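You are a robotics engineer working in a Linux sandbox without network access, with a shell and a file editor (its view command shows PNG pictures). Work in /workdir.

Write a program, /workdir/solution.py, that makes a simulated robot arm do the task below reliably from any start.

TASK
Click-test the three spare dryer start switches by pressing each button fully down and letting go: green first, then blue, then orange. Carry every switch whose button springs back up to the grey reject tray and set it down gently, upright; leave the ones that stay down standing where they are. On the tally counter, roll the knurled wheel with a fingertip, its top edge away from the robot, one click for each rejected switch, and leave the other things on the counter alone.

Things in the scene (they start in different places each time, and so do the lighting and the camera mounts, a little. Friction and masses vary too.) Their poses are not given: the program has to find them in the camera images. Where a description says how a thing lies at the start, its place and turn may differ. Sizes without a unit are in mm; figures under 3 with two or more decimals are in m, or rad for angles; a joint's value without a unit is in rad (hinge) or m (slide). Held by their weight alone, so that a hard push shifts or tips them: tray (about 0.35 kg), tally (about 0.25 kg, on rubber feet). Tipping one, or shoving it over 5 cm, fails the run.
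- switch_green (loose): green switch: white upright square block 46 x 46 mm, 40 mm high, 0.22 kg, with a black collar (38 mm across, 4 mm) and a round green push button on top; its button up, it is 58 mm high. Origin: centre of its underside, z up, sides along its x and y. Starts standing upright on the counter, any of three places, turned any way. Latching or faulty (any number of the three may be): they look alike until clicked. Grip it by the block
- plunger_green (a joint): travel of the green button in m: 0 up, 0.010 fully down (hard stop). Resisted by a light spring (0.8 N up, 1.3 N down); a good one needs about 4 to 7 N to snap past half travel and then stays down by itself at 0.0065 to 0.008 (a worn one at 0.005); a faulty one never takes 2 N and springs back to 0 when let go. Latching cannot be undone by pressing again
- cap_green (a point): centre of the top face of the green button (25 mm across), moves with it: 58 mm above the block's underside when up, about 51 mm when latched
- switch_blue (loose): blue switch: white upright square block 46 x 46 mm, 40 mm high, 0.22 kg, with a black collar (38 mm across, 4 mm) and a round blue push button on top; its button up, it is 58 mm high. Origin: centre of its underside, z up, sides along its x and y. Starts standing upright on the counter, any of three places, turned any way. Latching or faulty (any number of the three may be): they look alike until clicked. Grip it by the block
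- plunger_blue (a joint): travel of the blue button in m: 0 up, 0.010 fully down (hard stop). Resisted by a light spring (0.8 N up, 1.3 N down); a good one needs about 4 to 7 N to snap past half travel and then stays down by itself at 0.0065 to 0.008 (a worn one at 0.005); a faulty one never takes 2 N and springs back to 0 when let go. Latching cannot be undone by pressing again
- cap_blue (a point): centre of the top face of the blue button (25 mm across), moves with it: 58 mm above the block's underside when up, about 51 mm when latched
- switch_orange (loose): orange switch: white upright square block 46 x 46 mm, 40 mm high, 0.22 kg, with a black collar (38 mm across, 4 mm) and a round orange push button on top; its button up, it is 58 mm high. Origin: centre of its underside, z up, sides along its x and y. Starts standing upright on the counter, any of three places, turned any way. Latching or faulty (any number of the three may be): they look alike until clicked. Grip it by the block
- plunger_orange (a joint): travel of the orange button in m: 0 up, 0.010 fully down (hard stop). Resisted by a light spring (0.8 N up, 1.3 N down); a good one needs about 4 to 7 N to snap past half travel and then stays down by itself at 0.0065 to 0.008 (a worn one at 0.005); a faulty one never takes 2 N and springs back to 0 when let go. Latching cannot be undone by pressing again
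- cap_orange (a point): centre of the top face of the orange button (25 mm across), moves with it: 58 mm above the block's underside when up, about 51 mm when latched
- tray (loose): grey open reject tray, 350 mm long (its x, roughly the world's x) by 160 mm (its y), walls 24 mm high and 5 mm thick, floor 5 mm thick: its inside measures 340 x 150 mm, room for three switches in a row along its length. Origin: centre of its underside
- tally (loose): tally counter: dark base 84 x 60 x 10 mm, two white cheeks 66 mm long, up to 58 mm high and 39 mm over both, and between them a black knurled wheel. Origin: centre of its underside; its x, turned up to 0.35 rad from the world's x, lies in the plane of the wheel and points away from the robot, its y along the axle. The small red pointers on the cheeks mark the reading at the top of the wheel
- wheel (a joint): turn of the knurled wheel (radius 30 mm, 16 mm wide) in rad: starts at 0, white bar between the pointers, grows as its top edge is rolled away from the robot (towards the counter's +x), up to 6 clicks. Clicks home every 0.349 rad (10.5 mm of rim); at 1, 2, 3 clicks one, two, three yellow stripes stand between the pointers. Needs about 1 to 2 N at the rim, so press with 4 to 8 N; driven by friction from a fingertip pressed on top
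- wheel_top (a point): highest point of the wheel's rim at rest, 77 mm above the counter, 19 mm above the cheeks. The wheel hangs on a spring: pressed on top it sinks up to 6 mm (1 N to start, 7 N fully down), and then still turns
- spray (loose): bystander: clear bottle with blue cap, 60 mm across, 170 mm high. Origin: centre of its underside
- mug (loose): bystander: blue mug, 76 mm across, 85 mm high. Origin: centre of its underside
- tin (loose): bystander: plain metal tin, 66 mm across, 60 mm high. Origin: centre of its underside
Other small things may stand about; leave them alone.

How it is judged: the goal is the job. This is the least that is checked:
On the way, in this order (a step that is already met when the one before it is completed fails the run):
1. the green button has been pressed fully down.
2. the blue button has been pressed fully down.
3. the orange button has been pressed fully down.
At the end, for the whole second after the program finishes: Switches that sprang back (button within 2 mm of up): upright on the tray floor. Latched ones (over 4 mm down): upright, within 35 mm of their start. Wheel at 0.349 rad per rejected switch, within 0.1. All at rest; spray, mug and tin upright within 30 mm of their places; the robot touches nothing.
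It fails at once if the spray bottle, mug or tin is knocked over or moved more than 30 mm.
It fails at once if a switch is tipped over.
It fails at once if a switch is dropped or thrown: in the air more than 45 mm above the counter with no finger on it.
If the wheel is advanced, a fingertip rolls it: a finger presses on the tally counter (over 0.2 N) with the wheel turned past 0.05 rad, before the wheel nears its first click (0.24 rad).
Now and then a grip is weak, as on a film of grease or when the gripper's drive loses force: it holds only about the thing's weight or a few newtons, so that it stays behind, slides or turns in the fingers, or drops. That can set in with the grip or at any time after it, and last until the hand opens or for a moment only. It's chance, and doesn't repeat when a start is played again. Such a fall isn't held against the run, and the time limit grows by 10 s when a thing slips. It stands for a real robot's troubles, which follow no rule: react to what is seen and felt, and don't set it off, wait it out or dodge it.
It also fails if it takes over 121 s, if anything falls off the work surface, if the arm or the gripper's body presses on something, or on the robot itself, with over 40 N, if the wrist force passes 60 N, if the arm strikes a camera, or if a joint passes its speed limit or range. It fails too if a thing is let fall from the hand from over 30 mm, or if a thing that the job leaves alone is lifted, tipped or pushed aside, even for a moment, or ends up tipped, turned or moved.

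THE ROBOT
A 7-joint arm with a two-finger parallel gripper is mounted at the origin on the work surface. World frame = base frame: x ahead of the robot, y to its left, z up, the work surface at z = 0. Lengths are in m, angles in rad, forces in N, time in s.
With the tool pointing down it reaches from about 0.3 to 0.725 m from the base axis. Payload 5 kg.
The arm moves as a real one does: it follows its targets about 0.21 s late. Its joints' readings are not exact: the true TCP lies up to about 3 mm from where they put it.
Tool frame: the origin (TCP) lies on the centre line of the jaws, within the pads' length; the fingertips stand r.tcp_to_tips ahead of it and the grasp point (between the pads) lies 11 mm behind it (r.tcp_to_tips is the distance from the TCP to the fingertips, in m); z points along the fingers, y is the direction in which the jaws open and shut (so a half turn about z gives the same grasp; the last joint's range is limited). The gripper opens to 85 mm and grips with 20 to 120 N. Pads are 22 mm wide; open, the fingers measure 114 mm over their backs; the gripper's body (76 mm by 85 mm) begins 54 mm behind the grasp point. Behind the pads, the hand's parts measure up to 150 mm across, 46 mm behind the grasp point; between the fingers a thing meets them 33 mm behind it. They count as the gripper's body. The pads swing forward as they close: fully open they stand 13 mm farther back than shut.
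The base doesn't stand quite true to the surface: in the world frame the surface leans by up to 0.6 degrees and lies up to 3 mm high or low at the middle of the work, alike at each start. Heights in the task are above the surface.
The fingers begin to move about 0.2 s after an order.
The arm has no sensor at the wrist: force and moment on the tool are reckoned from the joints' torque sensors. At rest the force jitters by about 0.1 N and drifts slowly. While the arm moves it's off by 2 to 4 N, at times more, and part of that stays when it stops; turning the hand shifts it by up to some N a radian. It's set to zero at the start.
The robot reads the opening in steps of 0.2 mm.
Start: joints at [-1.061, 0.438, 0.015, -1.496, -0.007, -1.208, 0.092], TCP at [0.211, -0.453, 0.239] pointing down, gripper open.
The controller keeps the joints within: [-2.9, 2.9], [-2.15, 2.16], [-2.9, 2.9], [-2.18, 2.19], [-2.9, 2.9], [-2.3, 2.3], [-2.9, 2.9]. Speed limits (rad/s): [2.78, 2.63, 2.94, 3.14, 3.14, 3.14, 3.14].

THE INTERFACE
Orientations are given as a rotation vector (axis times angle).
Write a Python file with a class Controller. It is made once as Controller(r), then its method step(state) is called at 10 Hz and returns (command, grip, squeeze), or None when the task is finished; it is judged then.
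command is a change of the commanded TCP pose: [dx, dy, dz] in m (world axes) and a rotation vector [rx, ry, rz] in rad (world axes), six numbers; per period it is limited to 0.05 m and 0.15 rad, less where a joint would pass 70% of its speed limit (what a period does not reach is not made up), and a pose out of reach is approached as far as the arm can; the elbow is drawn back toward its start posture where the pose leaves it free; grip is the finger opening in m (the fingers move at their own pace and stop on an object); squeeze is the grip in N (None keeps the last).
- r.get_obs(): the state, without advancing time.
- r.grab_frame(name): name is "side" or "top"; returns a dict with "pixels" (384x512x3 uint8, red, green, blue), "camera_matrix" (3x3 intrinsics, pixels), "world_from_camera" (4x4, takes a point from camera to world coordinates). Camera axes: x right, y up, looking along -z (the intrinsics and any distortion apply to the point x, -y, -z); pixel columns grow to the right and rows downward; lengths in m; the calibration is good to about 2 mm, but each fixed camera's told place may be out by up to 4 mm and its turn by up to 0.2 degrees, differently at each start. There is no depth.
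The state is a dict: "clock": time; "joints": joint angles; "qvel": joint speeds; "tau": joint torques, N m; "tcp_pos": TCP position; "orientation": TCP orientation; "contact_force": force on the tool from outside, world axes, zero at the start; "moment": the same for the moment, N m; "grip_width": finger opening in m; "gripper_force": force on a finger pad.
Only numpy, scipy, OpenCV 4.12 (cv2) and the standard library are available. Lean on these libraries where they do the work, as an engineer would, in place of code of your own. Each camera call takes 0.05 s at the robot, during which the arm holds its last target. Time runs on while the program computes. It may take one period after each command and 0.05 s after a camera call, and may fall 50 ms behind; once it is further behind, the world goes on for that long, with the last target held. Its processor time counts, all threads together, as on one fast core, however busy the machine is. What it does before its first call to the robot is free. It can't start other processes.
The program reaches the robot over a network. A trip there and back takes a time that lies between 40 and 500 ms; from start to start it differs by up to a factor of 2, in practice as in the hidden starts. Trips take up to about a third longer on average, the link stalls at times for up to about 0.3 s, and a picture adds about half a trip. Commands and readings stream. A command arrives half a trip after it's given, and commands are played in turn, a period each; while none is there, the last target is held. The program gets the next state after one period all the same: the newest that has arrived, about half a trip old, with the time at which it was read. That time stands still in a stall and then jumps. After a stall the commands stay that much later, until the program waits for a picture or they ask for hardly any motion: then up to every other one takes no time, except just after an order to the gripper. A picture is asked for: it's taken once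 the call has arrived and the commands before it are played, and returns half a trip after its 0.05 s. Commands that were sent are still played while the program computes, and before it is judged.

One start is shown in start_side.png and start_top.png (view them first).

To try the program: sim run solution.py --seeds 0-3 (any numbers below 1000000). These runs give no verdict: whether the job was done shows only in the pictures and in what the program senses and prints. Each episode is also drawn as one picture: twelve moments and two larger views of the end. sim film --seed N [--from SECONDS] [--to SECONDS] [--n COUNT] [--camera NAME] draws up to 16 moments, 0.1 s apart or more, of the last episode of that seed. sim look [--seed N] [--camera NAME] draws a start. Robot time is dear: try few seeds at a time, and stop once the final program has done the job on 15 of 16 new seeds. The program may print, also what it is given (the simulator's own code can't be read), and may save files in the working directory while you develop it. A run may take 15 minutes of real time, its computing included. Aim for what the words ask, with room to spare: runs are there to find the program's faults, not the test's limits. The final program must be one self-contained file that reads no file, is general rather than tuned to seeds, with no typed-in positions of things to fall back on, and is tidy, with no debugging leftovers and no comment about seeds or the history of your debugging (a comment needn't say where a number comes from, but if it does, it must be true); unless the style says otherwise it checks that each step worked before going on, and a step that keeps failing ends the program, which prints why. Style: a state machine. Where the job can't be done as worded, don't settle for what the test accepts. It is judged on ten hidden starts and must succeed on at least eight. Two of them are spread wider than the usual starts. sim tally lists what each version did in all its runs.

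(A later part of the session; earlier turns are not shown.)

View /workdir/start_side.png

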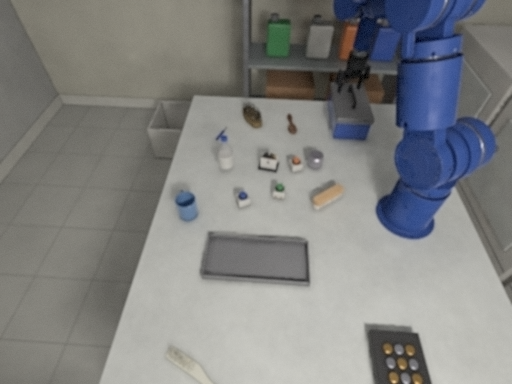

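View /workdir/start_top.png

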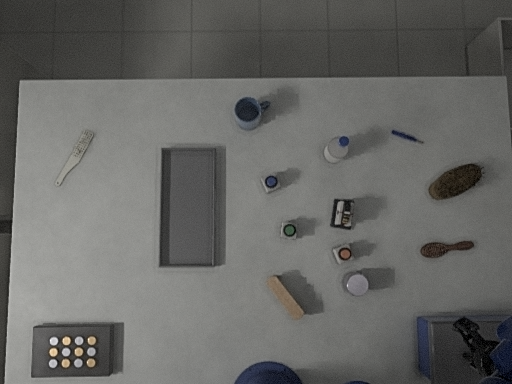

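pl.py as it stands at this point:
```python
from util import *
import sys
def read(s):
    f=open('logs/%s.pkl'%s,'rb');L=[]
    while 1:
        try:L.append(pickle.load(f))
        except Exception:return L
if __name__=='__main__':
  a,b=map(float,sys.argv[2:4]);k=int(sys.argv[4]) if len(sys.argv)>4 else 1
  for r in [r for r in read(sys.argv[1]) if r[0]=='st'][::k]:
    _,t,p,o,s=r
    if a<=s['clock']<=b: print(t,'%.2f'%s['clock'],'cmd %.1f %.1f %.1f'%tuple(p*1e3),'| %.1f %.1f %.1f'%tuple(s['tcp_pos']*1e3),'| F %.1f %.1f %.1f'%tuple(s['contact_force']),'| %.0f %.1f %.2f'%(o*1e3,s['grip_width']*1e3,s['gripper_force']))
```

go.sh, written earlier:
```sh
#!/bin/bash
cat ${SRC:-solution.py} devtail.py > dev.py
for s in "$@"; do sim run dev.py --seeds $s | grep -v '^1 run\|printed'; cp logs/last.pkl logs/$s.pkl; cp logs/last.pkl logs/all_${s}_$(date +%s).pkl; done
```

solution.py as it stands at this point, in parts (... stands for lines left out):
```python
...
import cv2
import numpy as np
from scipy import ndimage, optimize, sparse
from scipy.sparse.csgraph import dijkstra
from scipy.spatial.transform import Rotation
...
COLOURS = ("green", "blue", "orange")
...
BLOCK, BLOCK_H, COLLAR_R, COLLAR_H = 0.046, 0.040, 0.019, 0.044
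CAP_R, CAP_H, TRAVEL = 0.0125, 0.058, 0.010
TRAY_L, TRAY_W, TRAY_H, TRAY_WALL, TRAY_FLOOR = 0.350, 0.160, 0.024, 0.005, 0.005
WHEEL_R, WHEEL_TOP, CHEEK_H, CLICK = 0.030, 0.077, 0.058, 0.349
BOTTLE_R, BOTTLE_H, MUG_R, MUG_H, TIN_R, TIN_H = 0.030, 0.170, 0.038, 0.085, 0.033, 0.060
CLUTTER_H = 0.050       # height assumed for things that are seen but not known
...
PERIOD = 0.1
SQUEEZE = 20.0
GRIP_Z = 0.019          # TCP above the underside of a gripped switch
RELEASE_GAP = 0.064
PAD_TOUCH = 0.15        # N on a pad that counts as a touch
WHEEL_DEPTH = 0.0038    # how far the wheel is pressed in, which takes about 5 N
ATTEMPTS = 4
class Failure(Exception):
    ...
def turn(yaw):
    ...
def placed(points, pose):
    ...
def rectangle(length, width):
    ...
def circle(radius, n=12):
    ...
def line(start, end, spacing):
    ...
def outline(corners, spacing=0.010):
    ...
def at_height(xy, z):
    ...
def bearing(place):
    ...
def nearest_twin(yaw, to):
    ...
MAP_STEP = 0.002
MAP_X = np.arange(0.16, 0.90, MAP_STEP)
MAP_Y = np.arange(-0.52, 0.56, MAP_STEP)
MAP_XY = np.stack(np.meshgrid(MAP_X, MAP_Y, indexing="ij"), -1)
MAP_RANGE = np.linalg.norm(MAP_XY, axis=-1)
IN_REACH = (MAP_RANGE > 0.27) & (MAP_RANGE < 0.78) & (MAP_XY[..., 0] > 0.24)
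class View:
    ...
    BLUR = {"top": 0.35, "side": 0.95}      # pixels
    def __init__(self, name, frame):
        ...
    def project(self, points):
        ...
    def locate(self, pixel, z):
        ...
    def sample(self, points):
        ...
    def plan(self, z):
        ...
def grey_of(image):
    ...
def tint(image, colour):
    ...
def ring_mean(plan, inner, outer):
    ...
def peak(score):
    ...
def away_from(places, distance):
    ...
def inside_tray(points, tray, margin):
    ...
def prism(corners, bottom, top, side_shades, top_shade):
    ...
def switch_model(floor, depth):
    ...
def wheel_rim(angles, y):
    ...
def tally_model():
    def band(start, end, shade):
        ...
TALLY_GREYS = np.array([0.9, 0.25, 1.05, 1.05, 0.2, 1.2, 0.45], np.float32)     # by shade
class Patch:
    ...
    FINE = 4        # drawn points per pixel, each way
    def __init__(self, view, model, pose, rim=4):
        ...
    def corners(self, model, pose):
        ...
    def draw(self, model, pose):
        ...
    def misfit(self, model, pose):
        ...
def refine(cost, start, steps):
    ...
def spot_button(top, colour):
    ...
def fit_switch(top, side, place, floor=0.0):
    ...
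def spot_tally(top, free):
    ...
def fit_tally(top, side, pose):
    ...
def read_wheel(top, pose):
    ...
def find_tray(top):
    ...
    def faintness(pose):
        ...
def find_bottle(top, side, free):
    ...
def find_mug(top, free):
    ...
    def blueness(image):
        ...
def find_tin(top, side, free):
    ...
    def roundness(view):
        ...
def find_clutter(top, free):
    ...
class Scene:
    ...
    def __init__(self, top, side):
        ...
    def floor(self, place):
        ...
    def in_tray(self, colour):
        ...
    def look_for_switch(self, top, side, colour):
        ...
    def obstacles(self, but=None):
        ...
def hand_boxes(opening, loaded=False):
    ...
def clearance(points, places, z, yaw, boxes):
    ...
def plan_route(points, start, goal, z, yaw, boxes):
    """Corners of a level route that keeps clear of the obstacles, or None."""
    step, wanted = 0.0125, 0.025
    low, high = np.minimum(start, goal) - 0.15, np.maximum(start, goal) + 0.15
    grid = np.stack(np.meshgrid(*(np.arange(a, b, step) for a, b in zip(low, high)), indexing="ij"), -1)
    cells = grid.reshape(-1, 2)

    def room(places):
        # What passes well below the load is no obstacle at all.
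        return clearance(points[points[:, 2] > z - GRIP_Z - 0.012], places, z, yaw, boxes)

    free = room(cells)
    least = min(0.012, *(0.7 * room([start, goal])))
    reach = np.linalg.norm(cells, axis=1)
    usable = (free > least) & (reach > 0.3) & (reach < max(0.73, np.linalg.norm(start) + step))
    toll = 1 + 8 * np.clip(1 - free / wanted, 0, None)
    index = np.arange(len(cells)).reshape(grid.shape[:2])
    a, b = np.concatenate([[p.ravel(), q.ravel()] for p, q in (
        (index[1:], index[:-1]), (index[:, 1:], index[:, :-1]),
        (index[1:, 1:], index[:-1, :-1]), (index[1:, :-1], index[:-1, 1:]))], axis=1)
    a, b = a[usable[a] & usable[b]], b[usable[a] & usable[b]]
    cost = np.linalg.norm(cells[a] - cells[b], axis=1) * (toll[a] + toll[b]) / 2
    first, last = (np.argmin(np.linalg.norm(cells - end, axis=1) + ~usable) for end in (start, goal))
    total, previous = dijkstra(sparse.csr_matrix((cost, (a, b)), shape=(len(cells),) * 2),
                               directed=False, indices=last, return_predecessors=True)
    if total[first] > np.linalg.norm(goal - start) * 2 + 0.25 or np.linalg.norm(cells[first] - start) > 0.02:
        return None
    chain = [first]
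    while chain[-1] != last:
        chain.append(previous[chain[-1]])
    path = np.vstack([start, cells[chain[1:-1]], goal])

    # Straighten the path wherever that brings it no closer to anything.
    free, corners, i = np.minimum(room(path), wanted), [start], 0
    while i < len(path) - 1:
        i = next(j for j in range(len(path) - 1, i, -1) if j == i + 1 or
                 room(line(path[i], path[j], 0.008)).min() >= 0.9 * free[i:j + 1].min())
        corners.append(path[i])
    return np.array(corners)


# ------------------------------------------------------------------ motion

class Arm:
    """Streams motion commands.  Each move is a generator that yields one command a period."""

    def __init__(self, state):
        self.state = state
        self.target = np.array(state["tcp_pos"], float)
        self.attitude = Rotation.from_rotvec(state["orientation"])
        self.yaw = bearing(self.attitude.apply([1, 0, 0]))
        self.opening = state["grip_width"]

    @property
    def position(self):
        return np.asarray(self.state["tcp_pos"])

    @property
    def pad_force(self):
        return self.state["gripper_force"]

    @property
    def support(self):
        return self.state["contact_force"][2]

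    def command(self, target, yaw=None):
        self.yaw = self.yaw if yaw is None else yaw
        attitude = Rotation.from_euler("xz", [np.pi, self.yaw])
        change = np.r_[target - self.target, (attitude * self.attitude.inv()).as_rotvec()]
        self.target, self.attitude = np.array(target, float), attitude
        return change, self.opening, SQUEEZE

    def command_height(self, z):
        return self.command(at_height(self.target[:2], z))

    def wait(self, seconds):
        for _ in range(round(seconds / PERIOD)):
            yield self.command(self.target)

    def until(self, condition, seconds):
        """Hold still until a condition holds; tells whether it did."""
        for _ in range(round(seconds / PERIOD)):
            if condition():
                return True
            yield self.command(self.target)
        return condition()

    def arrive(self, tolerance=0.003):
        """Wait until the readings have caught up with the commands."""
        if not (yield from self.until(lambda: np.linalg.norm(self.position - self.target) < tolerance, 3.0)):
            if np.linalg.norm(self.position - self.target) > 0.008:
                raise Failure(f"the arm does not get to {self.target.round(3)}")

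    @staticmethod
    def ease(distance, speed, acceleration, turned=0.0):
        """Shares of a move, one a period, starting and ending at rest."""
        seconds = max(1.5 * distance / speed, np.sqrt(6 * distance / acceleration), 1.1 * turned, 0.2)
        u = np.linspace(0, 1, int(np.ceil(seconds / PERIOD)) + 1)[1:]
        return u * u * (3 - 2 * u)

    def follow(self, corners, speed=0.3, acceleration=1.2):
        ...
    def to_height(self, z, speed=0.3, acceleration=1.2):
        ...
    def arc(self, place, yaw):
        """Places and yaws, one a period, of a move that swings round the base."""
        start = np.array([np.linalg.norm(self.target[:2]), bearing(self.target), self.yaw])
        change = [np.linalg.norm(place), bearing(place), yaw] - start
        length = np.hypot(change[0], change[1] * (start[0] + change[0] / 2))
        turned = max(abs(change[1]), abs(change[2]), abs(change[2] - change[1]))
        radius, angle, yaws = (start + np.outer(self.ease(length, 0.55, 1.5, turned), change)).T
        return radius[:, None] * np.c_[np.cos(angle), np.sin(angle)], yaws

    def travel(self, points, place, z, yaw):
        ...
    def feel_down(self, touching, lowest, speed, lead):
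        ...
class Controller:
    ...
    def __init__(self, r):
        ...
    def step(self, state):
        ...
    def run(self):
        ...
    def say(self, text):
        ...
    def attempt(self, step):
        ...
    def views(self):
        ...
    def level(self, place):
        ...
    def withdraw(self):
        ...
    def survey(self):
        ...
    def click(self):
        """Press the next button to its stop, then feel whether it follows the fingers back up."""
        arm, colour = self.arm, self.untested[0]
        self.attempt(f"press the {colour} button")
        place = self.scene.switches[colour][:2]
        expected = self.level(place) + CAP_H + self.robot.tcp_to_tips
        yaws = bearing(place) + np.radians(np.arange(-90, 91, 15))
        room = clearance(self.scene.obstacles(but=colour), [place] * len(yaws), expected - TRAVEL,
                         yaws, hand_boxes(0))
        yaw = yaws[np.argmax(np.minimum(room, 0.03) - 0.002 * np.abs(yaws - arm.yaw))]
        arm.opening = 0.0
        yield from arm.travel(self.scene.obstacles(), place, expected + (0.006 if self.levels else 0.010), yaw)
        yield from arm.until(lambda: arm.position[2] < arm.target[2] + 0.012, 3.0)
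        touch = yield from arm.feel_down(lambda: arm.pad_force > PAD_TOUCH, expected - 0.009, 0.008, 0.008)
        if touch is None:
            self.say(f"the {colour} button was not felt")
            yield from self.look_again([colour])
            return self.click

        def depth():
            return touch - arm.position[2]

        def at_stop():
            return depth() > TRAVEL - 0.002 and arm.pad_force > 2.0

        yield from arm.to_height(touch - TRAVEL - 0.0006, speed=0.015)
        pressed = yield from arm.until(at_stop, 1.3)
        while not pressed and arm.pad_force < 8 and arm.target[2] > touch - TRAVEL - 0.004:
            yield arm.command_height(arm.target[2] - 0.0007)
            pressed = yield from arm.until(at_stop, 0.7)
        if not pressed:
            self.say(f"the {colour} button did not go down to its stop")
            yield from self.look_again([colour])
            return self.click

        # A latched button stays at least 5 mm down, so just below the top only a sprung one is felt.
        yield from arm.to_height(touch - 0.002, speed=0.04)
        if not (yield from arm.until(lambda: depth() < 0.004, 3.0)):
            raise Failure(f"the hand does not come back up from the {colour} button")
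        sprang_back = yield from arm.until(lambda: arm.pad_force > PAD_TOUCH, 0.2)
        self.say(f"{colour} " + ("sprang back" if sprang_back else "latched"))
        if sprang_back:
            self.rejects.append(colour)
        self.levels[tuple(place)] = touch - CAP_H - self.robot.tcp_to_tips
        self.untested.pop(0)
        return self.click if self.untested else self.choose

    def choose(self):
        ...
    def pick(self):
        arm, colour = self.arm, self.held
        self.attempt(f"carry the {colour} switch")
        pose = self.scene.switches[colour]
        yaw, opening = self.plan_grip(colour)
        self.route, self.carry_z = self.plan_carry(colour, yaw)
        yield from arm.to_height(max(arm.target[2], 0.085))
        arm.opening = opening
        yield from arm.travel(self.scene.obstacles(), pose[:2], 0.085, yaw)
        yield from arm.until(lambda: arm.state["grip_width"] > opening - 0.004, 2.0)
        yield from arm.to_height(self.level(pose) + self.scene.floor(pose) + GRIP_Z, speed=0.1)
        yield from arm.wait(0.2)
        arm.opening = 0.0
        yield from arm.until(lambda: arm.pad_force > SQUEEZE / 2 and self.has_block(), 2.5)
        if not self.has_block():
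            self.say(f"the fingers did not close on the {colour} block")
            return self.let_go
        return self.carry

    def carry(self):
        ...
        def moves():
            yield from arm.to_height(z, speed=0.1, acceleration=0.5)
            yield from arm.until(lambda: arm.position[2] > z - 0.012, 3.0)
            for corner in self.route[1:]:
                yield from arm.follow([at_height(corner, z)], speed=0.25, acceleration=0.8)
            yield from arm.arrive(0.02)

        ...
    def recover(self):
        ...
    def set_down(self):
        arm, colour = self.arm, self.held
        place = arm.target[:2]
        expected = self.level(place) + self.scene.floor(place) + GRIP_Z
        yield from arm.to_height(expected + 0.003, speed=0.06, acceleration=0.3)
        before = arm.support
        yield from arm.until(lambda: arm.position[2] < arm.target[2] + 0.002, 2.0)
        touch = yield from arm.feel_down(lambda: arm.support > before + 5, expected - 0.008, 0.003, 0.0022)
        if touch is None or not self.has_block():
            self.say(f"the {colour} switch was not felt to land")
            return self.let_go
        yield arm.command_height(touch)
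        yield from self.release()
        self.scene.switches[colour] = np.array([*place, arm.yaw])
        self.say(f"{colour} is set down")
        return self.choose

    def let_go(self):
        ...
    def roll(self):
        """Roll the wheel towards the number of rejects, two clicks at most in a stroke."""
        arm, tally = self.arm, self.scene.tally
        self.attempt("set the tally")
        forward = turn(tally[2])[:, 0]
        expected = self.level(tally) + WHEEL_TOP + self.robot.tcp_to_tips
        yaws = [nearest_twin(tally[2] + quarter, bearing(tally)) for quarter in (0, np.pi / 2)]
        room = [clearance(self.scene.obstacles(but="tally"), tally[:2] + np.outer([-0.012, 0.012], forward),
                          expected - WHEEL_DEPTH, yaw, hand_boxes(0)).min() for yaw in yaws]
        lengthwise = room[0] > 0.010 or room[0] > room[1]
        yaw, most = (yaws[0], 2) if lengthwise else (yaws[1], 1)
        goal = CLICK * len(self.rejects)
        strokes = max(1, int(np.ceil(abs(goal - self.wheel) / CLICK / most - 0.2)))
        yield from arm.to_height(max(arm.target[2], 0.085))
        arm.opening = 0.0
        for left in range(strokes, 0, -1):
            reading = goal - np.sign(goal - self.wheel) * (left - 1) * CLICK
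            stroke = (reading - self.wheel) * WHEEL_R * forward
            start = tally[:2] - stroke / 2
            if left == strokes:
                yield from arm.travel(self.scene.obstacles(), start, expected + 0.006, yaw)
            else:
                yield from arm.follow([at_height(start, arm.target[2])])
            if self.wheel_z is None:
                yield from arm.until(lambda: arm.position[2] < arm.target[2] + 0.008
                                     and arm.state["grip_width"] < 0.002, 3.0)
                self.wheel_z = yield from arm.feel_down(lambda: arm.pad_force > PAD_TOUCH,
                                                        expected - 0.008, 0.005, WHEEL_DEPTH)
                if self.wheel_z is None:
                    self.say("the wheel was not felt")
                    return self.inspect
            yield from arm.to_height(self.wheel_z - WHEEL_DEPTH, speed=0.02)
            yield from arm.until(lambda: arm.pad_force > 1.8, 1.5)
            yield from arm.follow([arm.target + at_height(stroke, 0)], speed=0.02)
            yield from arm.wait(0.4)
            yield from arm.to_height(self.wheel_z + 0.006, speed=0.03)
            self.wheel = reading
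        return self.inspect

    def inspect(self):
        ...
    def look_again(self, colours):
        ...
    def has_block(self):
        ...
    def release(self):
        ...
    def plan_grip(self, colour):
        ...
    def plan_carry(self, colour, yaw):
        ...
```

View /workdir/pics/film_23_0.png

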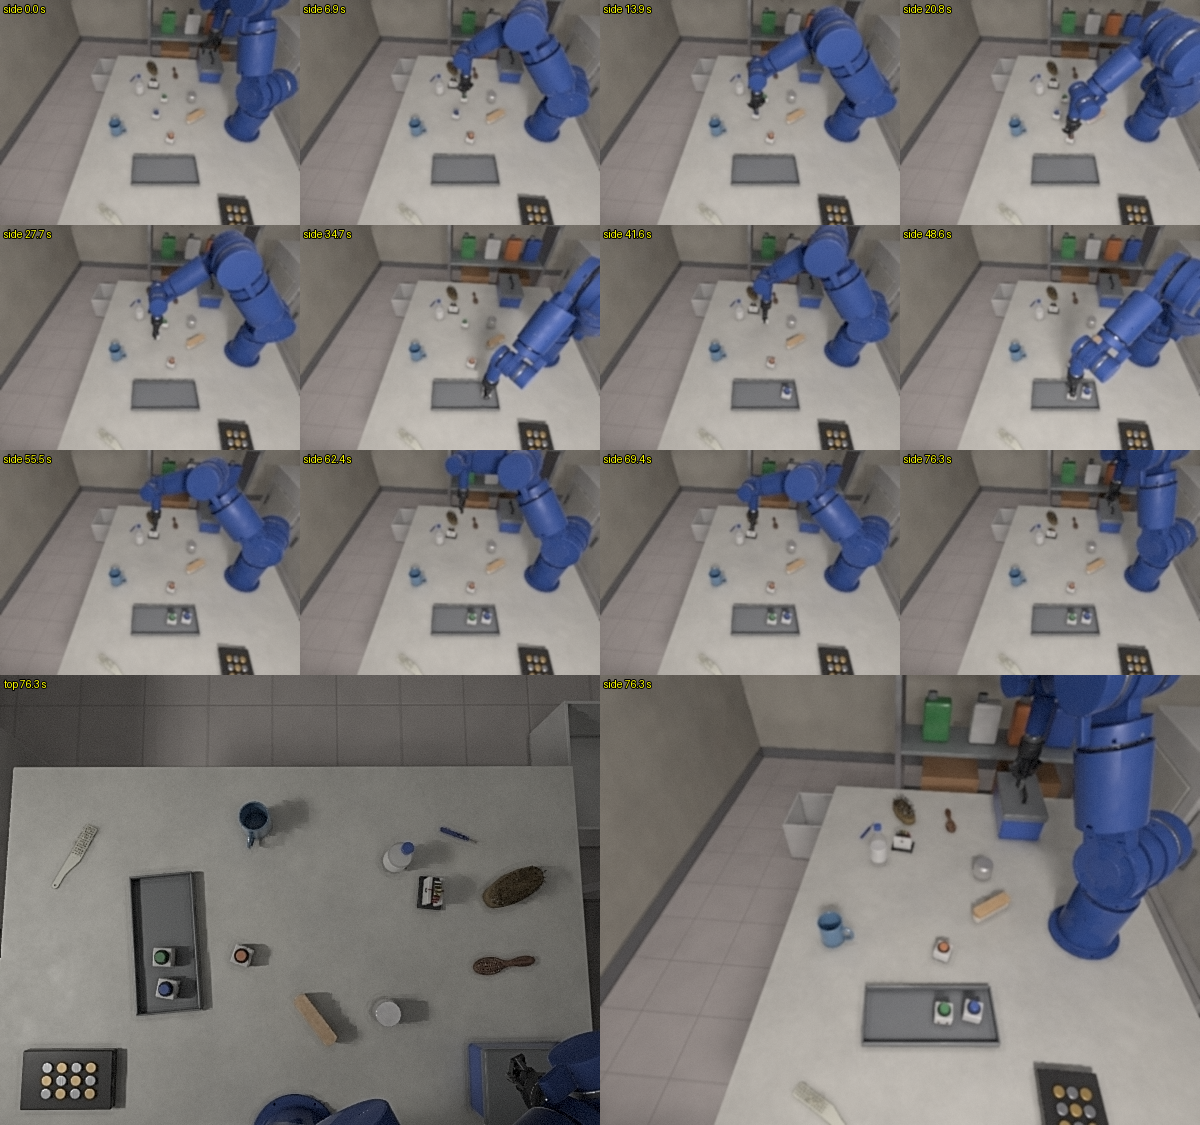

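```bash
cd /workdir; sed -i 's/self.ease(length, 0.55, 1.5, turned)/self.ease(length, 0.46, 1.5, turned)/' solution.py; cp solution.py exp2.py; cat >> exp2.py <<'E'
_C=Controller
class Controller(_C):
    def survey(self):
        yield from _C.survey(self)
        self.levels[(0.5,0)]=-0.001;self.held='orange'
        return self.pick
    def carry(self):
        arm=self.arm;z=arm.target[2]
        yield from arm.to_height(z+.008);yield from arm.wait(1)
        for o in (.03,.038,.041,.043,.044,.045):
            arm.opening=o;yield from arm.wait(.8)
        arm.opening=0;yield from arm.wait(.8)
        yield from arm.to_height(z+.001)
        yield from arm.wait(1)
        yield from arm.feel_down(lambda:arm.support>42,z-.006,.001,.0036)
        yield from arm.to_height(z);yield from self.release()
        self.rejects=['a'];self.wheel=0
        for k in (1,3):
            self.rejects=['a']*k
            yield from self.roll()
            self.rejects=[];w=self.wheel
            yield from self.inspect();self.wheel=w
        return None
E
SRC=exp2.py ./go.sh 0; python3 pl.py 0 6 60 3
```

```text
seed 0: stopped at 17.51 s: the force at the wrist passed 60 N (17.51 s, 0.52 s of it while the program computed)
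  peaks (forces smoothed over 0.04 s; joint_speed as a share of its limit): {'wrist_N': 60.08, 'joint_speed': 0.22}
seed 0 drawn, picture: /workdir/pics/film_24_0.png
carry 6.27 cmd 452.4 132.5 22.0 | 452.9 132.3 18.8 | F -6.1 -7.3 0.9 | 0 45.7 20.08
carry 6.53 cmd 452.4 132.5 26.0 | 453.0 132.3 18.8 | F -7.2 -7.4 6.3 | 0 45.7 21.04
carry 6.86 cmd 452.4 132.5 26.0 | 453.9 132.9 19.3 | F -6.0 -5.9 -3.9 | 0 45.7 20.86
carry 7.13 cmd 452.4 132.5 26.0 | 451.5 132.0 22.5 | F -6.0 -6.0 -2.5 | 0 45.7 20.87
carry 7.44 cmd 452.4 132.5 26.0 | 452.7 132.2 26.5 | F -4.8 -8.3 -4.3 | 30 45.7 20.87
carry 7.70 cmd 452.4 132.5 26.0 | 453.4 132.4 28.0 | F -4.1 -6.2 -4.0 | 30 45.7 20.87
carry 8.04 cmd 452.4 132.5 26.0 | 453.7 132.5 28.4 | F -3.8 -5.9 -2.9 | 30 45.7 20.87
carry 8.37 cmd 452.4 132.5 26.0 | 452.5 132.2 26.6 | F -5.8 -7.4 -2.1 | 38 45.7 20.87
carry 8.66 cmd 452.4 132.5 26.0 | 452.5 132.1 26.6 | F -6.1 -7.3 -2.1 | 38 45.7 20.87
carry 8.92 cmd 452.4 132.5 26.0 | 452.5 132.1 26.5 | F -5.9 -7.2 -2.2 | 38 45.7 20.87
carry 9.26 cmd 452.4 132.5 26.0 | 452.5 132.1 26.5 | F -6.1 -7.4 -2.0 | 41 45.7 20.87
carry 9.57 cmd 452.4 132.5 26.0 | 452.5 132.1 26.5 | F -6.0 -7.4 -2.2 | 41 45.7 20.87
carry 9.79 cmd 452.4 132.5 26.0 | 452.5 132.1 26.5 | F -6.1 -7.6 -2.2 | 43 45.7 20.87
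carry 10.18 cmd 452.4 132.5 26.0 | 452.5 132.1 26.5 | F -6.0 -7.7 -1.9 | 43 45.7 20.88
carry 10.45 cmd 452.4 132.5 26.0 | 452.5 132.1 26.5 | F -6.0 -7.6 -1.9 | 43 45.7 20.87
carry 10.73 cmd 452.4 132.5 26.0 | 452.5 132.1 26.5 | F -6.0 -7.6 -1.9 | 44 45.7 20.87
carry 11.07 cmd 452.4 132.5 26.0 | 452.5 132.1 26.5 | F -6.0 -7.6 -1.9 | 44 45.7 20.88
carry 11.37 cmd 452.4 132.5 26.0 | 452.5 132.1 26.5 | F -6.2 -7.6 -2.0 | 44 45.7 20.88
carry 11.66 cmd 452.4 132.5 26.0 | 452.5 132.1 26.5 | F -6.1 -7.6 -2.0 | 45 45.7 20.87
carry 11.97 cmd 452.4 132.5 26.0 | 452.5 132.1 26.5 | F -6.0 -7.5 -2.1 | 45 45.7 20.88
carry 12.25 cmd 452.4 132.5 26.0 | 452.5 132.1 26.5 | F -6.0 -7.5 -2.2 | 0 45.7 20.88
carry 12.57 cmd 452.4 132.5 26.0 | 452.5 132.1 26.5 | F -5.9 -7.5 -2.1 | 0 45.7 20.88
carry 12.82 cmd 452.4 132.5 26.0 | 452.5 132.2 26.5 | F -5.8 -7.4 -2.2 | 0 45.7 20.88
carry 13.14 cmd 452.4 132.5 19.0 | 452.5 132.1 26.5 | F -5.8 -7.5 -2.0 | 0 45.7 20.88
carry 13.46 cmd 452.4 132.5 19.0 | 452.5 132.1 26.5 | F -6.1 -7.5 -2.1 | 0 45.7 20.88
carry 13.78 cmd 452.4 132.5 19.0 | 451.1 131.7 20.5 | F -4.6 -6.6 -3.1 | 0 45.7 20.88
carry 14.03 cmd 452.4 132.5 19.0 | 452.3 132.0 19.6 | F -6.4 -5.7 -2.5 | 0 45.7 20.88
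carry 14.37 cmd 452.4 132.5 18.8 | 452.6 132.2 19.7 | F -6.6 -6.1 -2.4 | 0 45.7 20.88
carry 14.68 cmd 452.4 132.5 18.5 | 452.5 132.2 19.8 | F -6.4 -6.5 -2.7 | 0 45.7 20.88
carry 14.95 cmd 452.4 132.5 18.2 | 452.0 132.0 19.3 | F -5.8 -6.6 -3.0 | 0 45.7 20.88
carry 15.27 cmd 452.4 132.5 17.9 | 451.6 131.8 18.8 | F -6.5 -7.2 -2.3 | 0 45.7 20.88
carry 15.47 cmd 452.4 132.5 17.6 | 452.1 132.0 18.8 | F -6.7 -7.2 -3.3 | 0 45.7 20.89
carry 15.85 cmd 452.4 132.5 17.3 | 452.6 132.2 18.5 | F -4.9 -4.4 11.0 | 0 45.7 22.66
carry 16.15 cmd 452.4 132.5 17.0 | 452.5 132.1 18.5 | F -3.7 -5.4 2.6 | 0 45.7 21.66
carry 16.40 cmd 452.4 132.5 16.7 | 452.7 132.0 18.4 | F -12.7 -5.2 25.7 | 0 45.7 24.33
carry 16.77 cmd 452.4 132.5 16.4 | 452.8 132.1 18.4 | F -15.2 -4.7 36.3 | 0 45.7 25.57
carry 17.07 cmd 452.4 132.5 17.1 | 452.7 132.0 18.4 | F -17.7 -4.3 45.7 | 0 45.7 26.70
```

```bash
cd /workdir; python3 - <<'E'
s=open('solution.py').read()
def rep(a,b):
    global s
    assert s.count(a)==1,a
    s=s.replace(a,b)
rep(s[s.index('    def arrive('):s.index('    @staticmethod\n    def ease')],'''    def arrive(self, above=0.003, aside=0.005):
        """Wait until the readings show the arm at its target; make up for motion that was lost."""
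        def there():
            miss = self.position - self.target
            return np.linalg.norm(miss[:2]) < aside and abs(miss[2]) < above

        for _ in range(2):
            if (yield from self.until(there, 2.5)):
                return
            goal, self.target = self.target, self.position.copy()
            yield from self.follow([goal], speed=0.05)
        if not (yield from self.until(there, 2.5)):
            raise Failure(f"the arm does not get to {self.target.round(3)}")

''')
rep("yield from arm.until(lambda: arm.position[2] < arm.target[2] + 0.012, 3.0)","yield from arm.arrive(above=0.012)")
rep("touch - TRAVEL - 0.0006","touch - TRAVEL - 0.0008")
rep("arm.pad_force > 2.0","arm.pad_force > 1.5")
rep("        yield from arm.until(lambda: arm.state[\"grip_width\"] > opening - 0.004, 2.0)\n","""        yield from arm.arrive(above=0.05, aside=0.008)
        if not (yield from arm.until(lambda: arm.state["grip_width"] > opening - 0.004, 2.0)):
            raise Failure("the fingers do not open")
""")
rep("arm.arrive(0.02)","arm.arrive(above=0.01, aside=0.02)")
rep("""        before = arm.support
        yield from arm.until(lambda: arm.position[2] < arm.target[2] + 0.002, 2.0)
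        touch = yield from arm.feel_down(lambda: arm.support > before + 5, expected - 0.008, 0.003, 0.0022)
""","""        before = arm.pad_force
        yield from arm.until(lambda: arm.position[2] < arm.target[2] + 0.0015, 2.0)
        touch = yield from arm.feel_down(lambda: arm.pad_force > before + 0.3, expected - 0.008, 0.002, 0.0017)
""")
rep("expected + 0.003, speed=0.06","expected + 0.002, speed=0.06")
rep("""            if self.wheel_z is None:
                yield from arm.until(lambda: arm.position[2] < arm.target[2] + 0.008
                                     and arm.state["grip_width"] < 0.002, 3.0)
""","""            yield from arm.arrive(above=0.008, aside=0.004)
            if self.wheel_z is None:
""")
open('solution.py','w').write(s)
E
./go.sh 1 2 3
```

```text
seed 1: ran (116.36 s, 1.8 s of it while the program computed)
  peaks (forces smoothed over 0.04 s; joint_speed as a share of its limit): {'wrist_N': 22.01, 'joint_speed': 0.38}
      8.1 s  green sprang back
     14.2 s  blue sprang back
     20.2 s  orange sprang back
     30.6 s  green is set down
     41.5 s  orange is set down
     53.1 s  blue is set down
     70.4 s  seen: tally at 0.20 clicks, in the tray: green, blue, orange
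     85.0 s  seen: tally at 0.20 clicks, in the tray: green, blue, orange
     99.2 s  seen: tally at 0.14 clicks, in the tray: green, blue, orange
    113.4 s  seen: tally at 0.43 clicks, in the tray: green, blue, orange
    113.4 s  stopping: 4 attempts to set the tally have failed
seed 1 drawn, picture: /workdir/pics/film_25_1.png
seed 2: ran (19.06 s, 0.72 s of it while the program computed)
  peaks (forces smoothed over 0.04 s; joint_speed as a share of its limit): {'wrist_N': 12.09, 'joint_speed': 0.39}
      8.3 s  green sprang back
     16.4 s  stopping: the hand does not come back up from the blue button
seed 2 drawn, picture: /workdir/pics/film_26_2.png
seed 3: ran (60.6 s, 1.12 s of it while the program computed)
  peaks (forces smoothed over 0.04 s; joint_speed as a share of its limit): {'wrist_N': 32.52, 'joint_speed': 0.38}
      8.9 s  green sprang back
     15.6 s  blue latched
     21.7 s  orange sprang back
     34.0 s  orange is set down
     47.0 s  green is set down
     58.0 s  seen: tally at 1.86 clicks, in the tray: green, orange
     58.0 s  done
seed 3 drawn, picture: /workdir/pics/film_27_3.png
```

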